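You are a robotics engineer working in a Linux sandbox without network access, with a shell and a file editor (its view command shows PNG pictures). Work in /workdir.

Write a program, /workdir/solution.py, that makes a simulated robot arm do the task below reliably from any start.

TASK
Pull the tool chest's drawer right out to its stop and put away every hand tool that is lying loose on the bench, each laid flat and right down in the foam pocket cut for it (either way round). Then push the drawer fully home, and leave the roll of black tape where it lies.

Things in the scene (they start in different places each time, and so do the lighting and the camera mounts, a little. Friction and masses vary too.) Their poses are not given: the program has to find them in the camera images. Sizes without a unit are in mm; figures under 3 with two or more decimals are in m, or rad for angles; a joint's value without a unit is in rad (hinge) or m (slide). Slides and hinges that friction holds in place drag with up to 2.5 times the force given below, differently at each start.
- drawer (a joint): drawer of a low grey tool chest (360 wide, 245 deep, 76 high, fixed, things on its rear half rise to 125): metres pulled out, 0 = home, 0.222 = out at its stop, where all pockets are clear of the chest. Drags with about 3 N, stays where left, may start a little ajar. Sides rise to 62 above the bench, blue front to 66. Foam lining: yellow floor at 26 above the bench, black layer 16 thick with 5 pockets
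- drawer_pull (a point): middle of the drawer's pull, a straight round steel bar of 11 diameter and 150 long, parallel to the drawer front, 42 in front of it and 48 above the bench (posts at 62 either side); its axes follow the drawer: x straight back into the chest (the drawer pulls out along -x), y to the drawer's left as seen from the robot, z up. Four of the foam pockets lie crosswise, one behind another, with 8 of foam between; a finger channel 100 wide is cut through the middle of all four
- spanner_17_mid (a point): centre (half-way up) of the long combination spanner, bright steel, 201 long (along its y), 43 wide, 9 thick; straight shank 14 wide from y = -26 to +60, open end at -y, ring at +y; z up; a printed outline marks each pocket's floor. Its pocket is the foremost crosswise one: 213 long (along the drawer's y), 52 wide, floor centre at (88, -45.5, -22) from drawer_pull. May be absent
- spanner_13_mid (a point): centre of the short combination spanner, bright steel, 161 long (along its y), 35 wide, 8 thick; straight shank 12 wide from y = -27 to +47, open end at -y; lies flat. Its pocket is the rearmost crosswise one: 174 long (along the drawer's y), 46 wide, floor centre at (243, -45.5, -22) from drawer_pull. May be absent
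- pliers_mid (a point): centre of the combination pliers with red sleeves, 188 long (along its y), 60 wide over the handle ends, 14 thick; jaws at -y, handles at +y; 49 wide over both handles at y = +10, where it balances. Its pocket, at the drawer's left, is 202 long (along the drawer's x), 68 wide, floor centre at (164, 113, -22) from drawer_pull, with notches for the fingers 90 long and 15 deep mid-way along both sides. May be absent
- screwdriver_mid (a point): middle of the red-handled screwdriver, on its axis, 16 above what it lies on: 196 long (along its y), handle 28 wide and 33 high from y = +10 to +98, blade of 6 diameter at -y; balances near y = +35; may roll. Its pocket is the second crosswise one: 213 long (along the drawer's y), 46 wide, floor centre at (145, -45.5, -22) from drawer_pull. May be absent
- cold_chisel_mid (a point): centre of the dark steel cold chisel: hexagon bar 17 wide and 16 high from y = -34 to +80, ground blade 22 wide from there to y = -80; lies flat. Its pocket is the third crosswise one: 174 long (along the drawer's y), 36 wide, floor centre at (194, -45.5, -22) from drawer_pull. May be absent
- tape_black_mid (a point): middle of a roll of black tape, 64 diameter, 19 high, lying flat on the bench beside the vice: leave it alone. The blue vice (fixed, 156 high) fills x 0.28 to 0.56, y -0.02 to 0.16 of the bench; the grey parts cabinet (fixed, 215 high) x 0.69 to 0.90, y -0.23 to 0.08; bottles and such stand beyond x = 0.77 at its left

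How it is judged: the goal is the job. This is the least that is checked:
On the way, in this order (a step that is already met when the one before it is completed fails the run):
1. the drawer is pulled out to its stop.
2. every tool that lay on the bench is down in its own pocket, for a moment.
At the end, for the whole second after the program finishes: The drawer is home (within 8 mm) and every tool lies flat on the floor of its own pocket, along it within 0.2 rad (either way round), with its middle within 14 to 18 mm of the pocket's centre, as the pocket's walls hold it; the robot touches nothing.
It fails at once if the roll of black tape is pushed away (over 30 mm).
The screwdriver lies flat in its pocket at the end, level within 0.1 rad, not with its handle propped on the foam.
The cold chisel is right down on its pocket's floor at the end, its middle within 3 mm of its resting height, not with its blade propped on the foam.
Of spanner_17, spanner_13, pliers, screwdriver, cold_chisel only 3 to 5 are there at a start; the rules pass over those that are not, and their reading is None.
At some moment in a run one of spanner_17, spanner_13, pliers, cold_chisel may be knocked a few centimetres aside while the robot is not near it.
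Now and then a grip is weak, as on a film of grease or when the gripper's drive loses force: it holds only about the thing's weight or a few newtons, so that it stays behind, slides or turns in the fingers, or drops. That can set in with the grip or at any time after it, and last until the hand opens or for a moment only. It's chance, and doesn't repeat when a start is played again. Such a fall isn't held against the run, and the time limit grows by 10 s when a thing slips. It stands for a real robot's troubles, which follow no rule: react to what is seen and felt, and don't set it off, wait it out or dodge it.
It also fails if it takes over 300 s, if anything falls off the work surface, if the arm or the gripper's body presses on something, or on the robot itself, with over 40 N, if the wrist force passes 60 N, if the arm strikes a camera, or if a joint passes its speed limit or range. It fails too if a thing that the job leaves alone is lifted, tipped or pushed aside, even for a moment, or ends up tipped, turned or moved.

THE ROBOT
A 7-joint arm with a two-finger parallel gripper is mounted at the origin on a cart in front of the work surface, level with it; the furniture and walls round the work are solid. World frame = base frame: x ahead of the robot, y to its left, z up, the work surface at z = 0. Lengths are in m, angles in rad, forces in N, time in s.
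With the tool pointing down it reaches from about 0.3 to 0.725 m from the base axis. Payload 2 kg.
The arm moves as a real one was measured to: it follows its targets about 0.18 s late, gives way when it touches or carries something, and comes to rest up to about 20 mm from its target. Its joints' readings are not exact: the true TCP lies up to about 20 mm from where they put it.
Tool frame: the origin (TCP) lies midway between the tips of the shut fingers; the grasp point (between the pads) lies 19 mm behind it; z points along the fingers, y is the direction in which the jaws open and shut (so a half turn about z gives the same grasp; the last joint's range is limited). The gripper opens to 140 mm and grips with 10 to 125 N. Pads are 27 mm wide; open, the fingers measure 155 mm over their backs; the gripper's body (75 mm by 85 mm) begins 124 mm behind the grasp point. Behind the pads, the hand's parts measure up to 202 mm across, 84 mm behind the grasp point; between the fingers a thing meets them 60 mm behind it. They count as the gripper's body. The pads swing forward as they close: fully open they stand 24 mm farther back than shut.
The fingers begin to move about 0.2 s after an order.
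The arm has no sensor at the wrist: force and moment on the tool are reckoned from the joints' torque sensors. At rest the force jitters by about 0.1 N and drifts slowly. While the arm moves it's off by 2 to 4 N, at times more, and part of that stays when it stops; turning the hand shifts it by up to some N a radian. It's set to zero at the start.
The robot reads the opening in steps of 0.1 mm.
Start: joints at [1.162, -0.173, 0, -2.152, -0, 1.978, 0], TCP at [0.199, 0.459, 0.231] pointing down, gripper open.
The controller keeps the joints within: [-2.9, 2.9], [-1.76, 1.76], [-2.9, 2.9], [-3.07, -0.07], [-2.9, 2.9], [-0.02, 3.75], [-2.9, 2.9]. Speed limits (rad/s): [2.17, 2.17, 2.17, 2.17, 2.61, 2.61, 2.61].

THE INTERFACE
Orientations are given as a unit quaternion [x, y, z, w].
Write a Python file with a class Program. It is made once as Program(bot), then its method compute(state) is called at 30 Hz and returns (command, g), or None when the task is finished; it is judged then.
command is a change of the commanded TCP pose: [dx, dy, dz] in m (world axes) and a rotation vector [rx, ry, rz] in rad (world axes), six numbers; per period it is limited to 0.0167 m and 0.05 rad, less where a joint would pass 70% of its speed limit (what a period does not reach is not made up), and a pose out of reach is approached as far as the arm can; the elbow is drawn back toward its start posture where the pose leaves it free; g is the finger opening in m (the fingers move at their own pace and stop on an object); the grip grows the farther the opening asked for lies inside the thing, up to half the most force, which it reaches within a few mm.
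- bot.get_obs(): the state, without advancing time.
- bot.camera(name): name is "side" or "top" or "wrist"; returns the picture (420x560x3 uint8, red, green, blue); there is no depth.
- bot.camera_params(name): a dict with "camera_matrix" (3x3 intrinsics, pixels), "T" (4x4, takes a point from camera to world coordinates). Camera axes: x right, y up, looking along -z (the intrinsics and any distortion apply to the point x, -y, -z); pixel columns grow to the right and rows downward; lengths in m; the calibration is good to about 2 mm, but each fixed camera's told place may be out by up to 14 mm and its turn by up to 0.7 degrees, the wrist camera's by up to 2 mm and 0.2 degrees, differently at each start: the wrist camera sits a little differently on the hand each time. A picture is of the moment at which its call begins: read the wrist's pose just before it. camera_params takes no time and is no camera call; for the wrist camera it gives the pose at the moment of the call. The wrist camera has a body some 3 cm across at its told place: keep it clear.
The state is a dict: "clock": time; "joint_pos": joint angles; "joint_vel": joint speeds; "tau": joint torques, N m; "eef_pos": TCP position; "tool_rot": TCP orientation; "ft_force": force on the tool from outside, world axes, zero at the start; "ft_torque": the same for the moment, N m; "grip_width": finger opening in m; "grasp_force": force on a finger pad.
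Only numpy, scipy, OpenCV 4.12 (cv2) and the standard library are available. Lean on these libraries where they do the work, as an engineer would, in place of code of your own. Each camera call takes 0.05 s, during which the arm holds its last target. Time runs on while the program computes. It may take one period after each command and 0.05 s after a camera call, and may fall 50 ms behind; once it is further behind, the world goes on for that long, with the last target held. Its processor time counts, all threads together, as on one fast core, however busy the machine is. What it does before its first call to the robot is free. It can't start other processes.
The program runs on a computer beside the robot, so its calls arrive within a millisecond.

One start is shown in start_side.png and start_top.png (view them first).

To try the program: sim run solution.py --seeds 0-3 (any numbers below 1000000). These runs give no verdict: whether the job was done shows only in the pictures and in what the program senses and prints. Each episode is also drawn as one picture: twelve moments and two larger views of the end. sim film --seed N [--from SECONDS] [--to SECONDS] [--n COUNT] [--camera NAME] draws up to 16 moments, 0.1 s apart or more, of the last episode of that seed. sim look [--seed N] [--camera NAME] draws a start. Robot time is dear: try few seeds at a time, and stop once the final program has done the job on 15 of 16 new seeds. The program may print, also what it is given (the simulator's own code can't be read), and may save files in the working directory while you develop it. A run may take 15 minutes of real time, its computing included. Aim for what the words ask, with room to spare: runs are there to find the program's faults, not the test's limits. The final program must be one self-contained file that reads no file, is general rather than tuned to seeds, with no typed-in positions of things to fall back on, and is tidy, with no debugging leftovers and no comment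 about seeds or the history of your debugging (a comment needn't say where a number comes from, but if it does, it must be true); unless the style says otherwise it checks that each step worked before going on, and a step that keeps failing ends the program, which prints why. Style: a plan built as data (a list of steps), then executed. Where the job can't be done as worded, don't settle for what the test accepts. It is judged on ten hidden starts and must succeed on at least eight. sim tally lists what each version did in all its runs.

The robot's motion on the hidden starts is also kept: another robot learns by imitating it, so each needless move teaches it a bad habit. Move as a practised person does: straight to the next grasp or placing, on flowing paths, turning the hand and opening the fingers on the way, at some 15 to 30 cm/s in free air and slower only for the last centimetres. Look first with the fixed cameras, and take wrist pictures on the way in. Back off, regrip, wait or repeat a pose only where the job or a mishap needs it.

View /workdir/start_side.png

View /workdir/start_top.png

```bash
cd /workdir; ls -la; sim --help; sim run --help; sim look --help; sim film --help; nproc; python3 -V
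```

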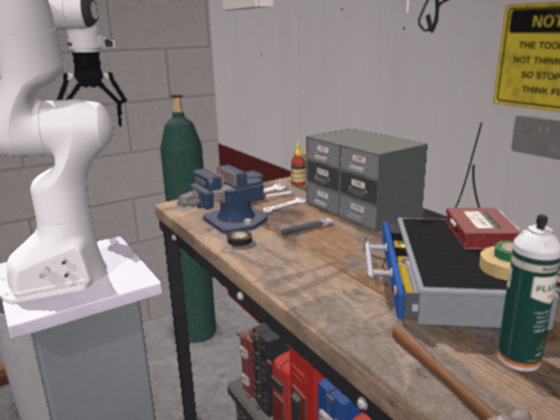

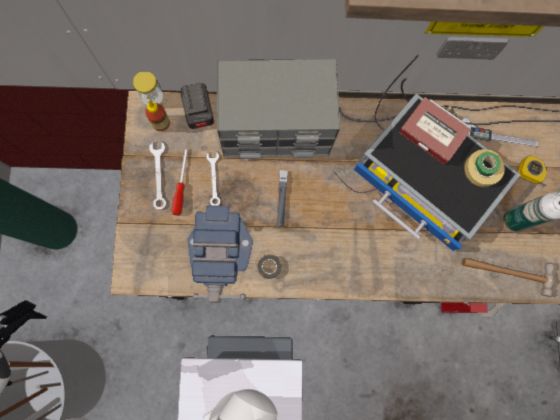

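```text
total 624
drwxr-xr-x  3 agent agent   4096 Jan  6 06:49 .
drwxr-xr-x 23 root  root    4096 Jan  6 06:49 ..
drwxr-xr-x  2 agent agent   4096 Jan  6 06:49 pics
-rw-r--r--  1 agent agent 311372 Jan  1  1970 start_side.png
-rw-r--r--  1 agent agent 307742 Jan  1  1970 start_top.png
usage: sim [-h] {run,look,film,tally} ...

positional arguments:
  {run,look,film,tally}

options:
  -h, --help            show this help message and exit
usage: sim run [-h] [--seeds SEEDS] [--film] program

positional arguments:
  program

options:
  -h, --help     show this help message and exit
  --seeds SEEDS
  --film
usage: sim look [-h] [--seed SEED] [--camera CAMERA]

options:
  -h, --help       show this help message and exit
  --seed SEED
  --camera CAMERA
usage: sim film [-h] [--seed SEED] [--from START] [--to STOP] [--n N]
                [--camera CAMERA]

options:
  -h, --help       show this help message and exit
  --seed SEED
  --from START
  --to STOP
  --n N
  --camera CAMERA
4
Python 3.13.15
```

```bash
cd /workdir; for s in 0 1 2 3 4 5 6 7 8 9 10 11; do sim look --seed $s --camera top; done; sim look --seed 0 --camera wrist; sim look --seed 0; ls pics; sim tally; python3 -c "import cv2,scipy,numpy; print(cv2.__version__,scipy.__version__,numpy.__version__)"; pip list 2>/dev/null
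```

```text
picture: /workdir/pics/look_1.png
picture: /workdir/pics/look_2.png
picture: /workdir/pics/look_3.png
picture: /workdir/pics/look_4.png
picture: /workdir/pics/look_5.png
picture: /workdir/pics/look_6.png
picture: /workdir/pics/look_7.png
picture: /workdir/pics/look_8.png
picture: /workdir/pics/look_9.png
picture: /workdir/pics/look_10.png
picture: /workdir/pics/look_11.png
picture: /workdir/pics/look_12.png
picture: /workdir/pics/look_13.png
picture: /workdir/pics/look_14.png
look_1.png
look_10.png
look_11.png
look_12.png
look_13.png
look_14.png
look_2.png
look_3.png
look_4.png
look_5.png
look_6.png
look_7.png
look_8.png
look_9.png
no runs yet
4.12.0 1.16.1 2.3.5
```

```bash
cd /workdir; mkdir -p dev; python3 -c "
import cv2,numpy as np
ims=[cv2.imread(f'pics/look_{i}.png') for i in range(1,13)]
print(ims[0].shape, cv2.imread('pics/look_13.png').shape,cv2.imread('pics/look_14.png').shape)
for k in range(2):
  c=[cv2.resize(i[40:330,90:560],None,fx=1.8,fy=1.8,interpolation=cv2.INTER_CUBIC) for i in ims[6*k:6*k+6]]
  cv2.imwrite(f'dev/m{k}.png',np.vstack([np.hstack(c[j:j+2]) for j in (0,2,4)]))
"
```

View /workdir/dev/m0.png

View /workdir/dev/m1.png

View /workdir/pics/look_13.png

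```text
(420, 560, 3) (420, 560, 3) (420, 560, 3)
```

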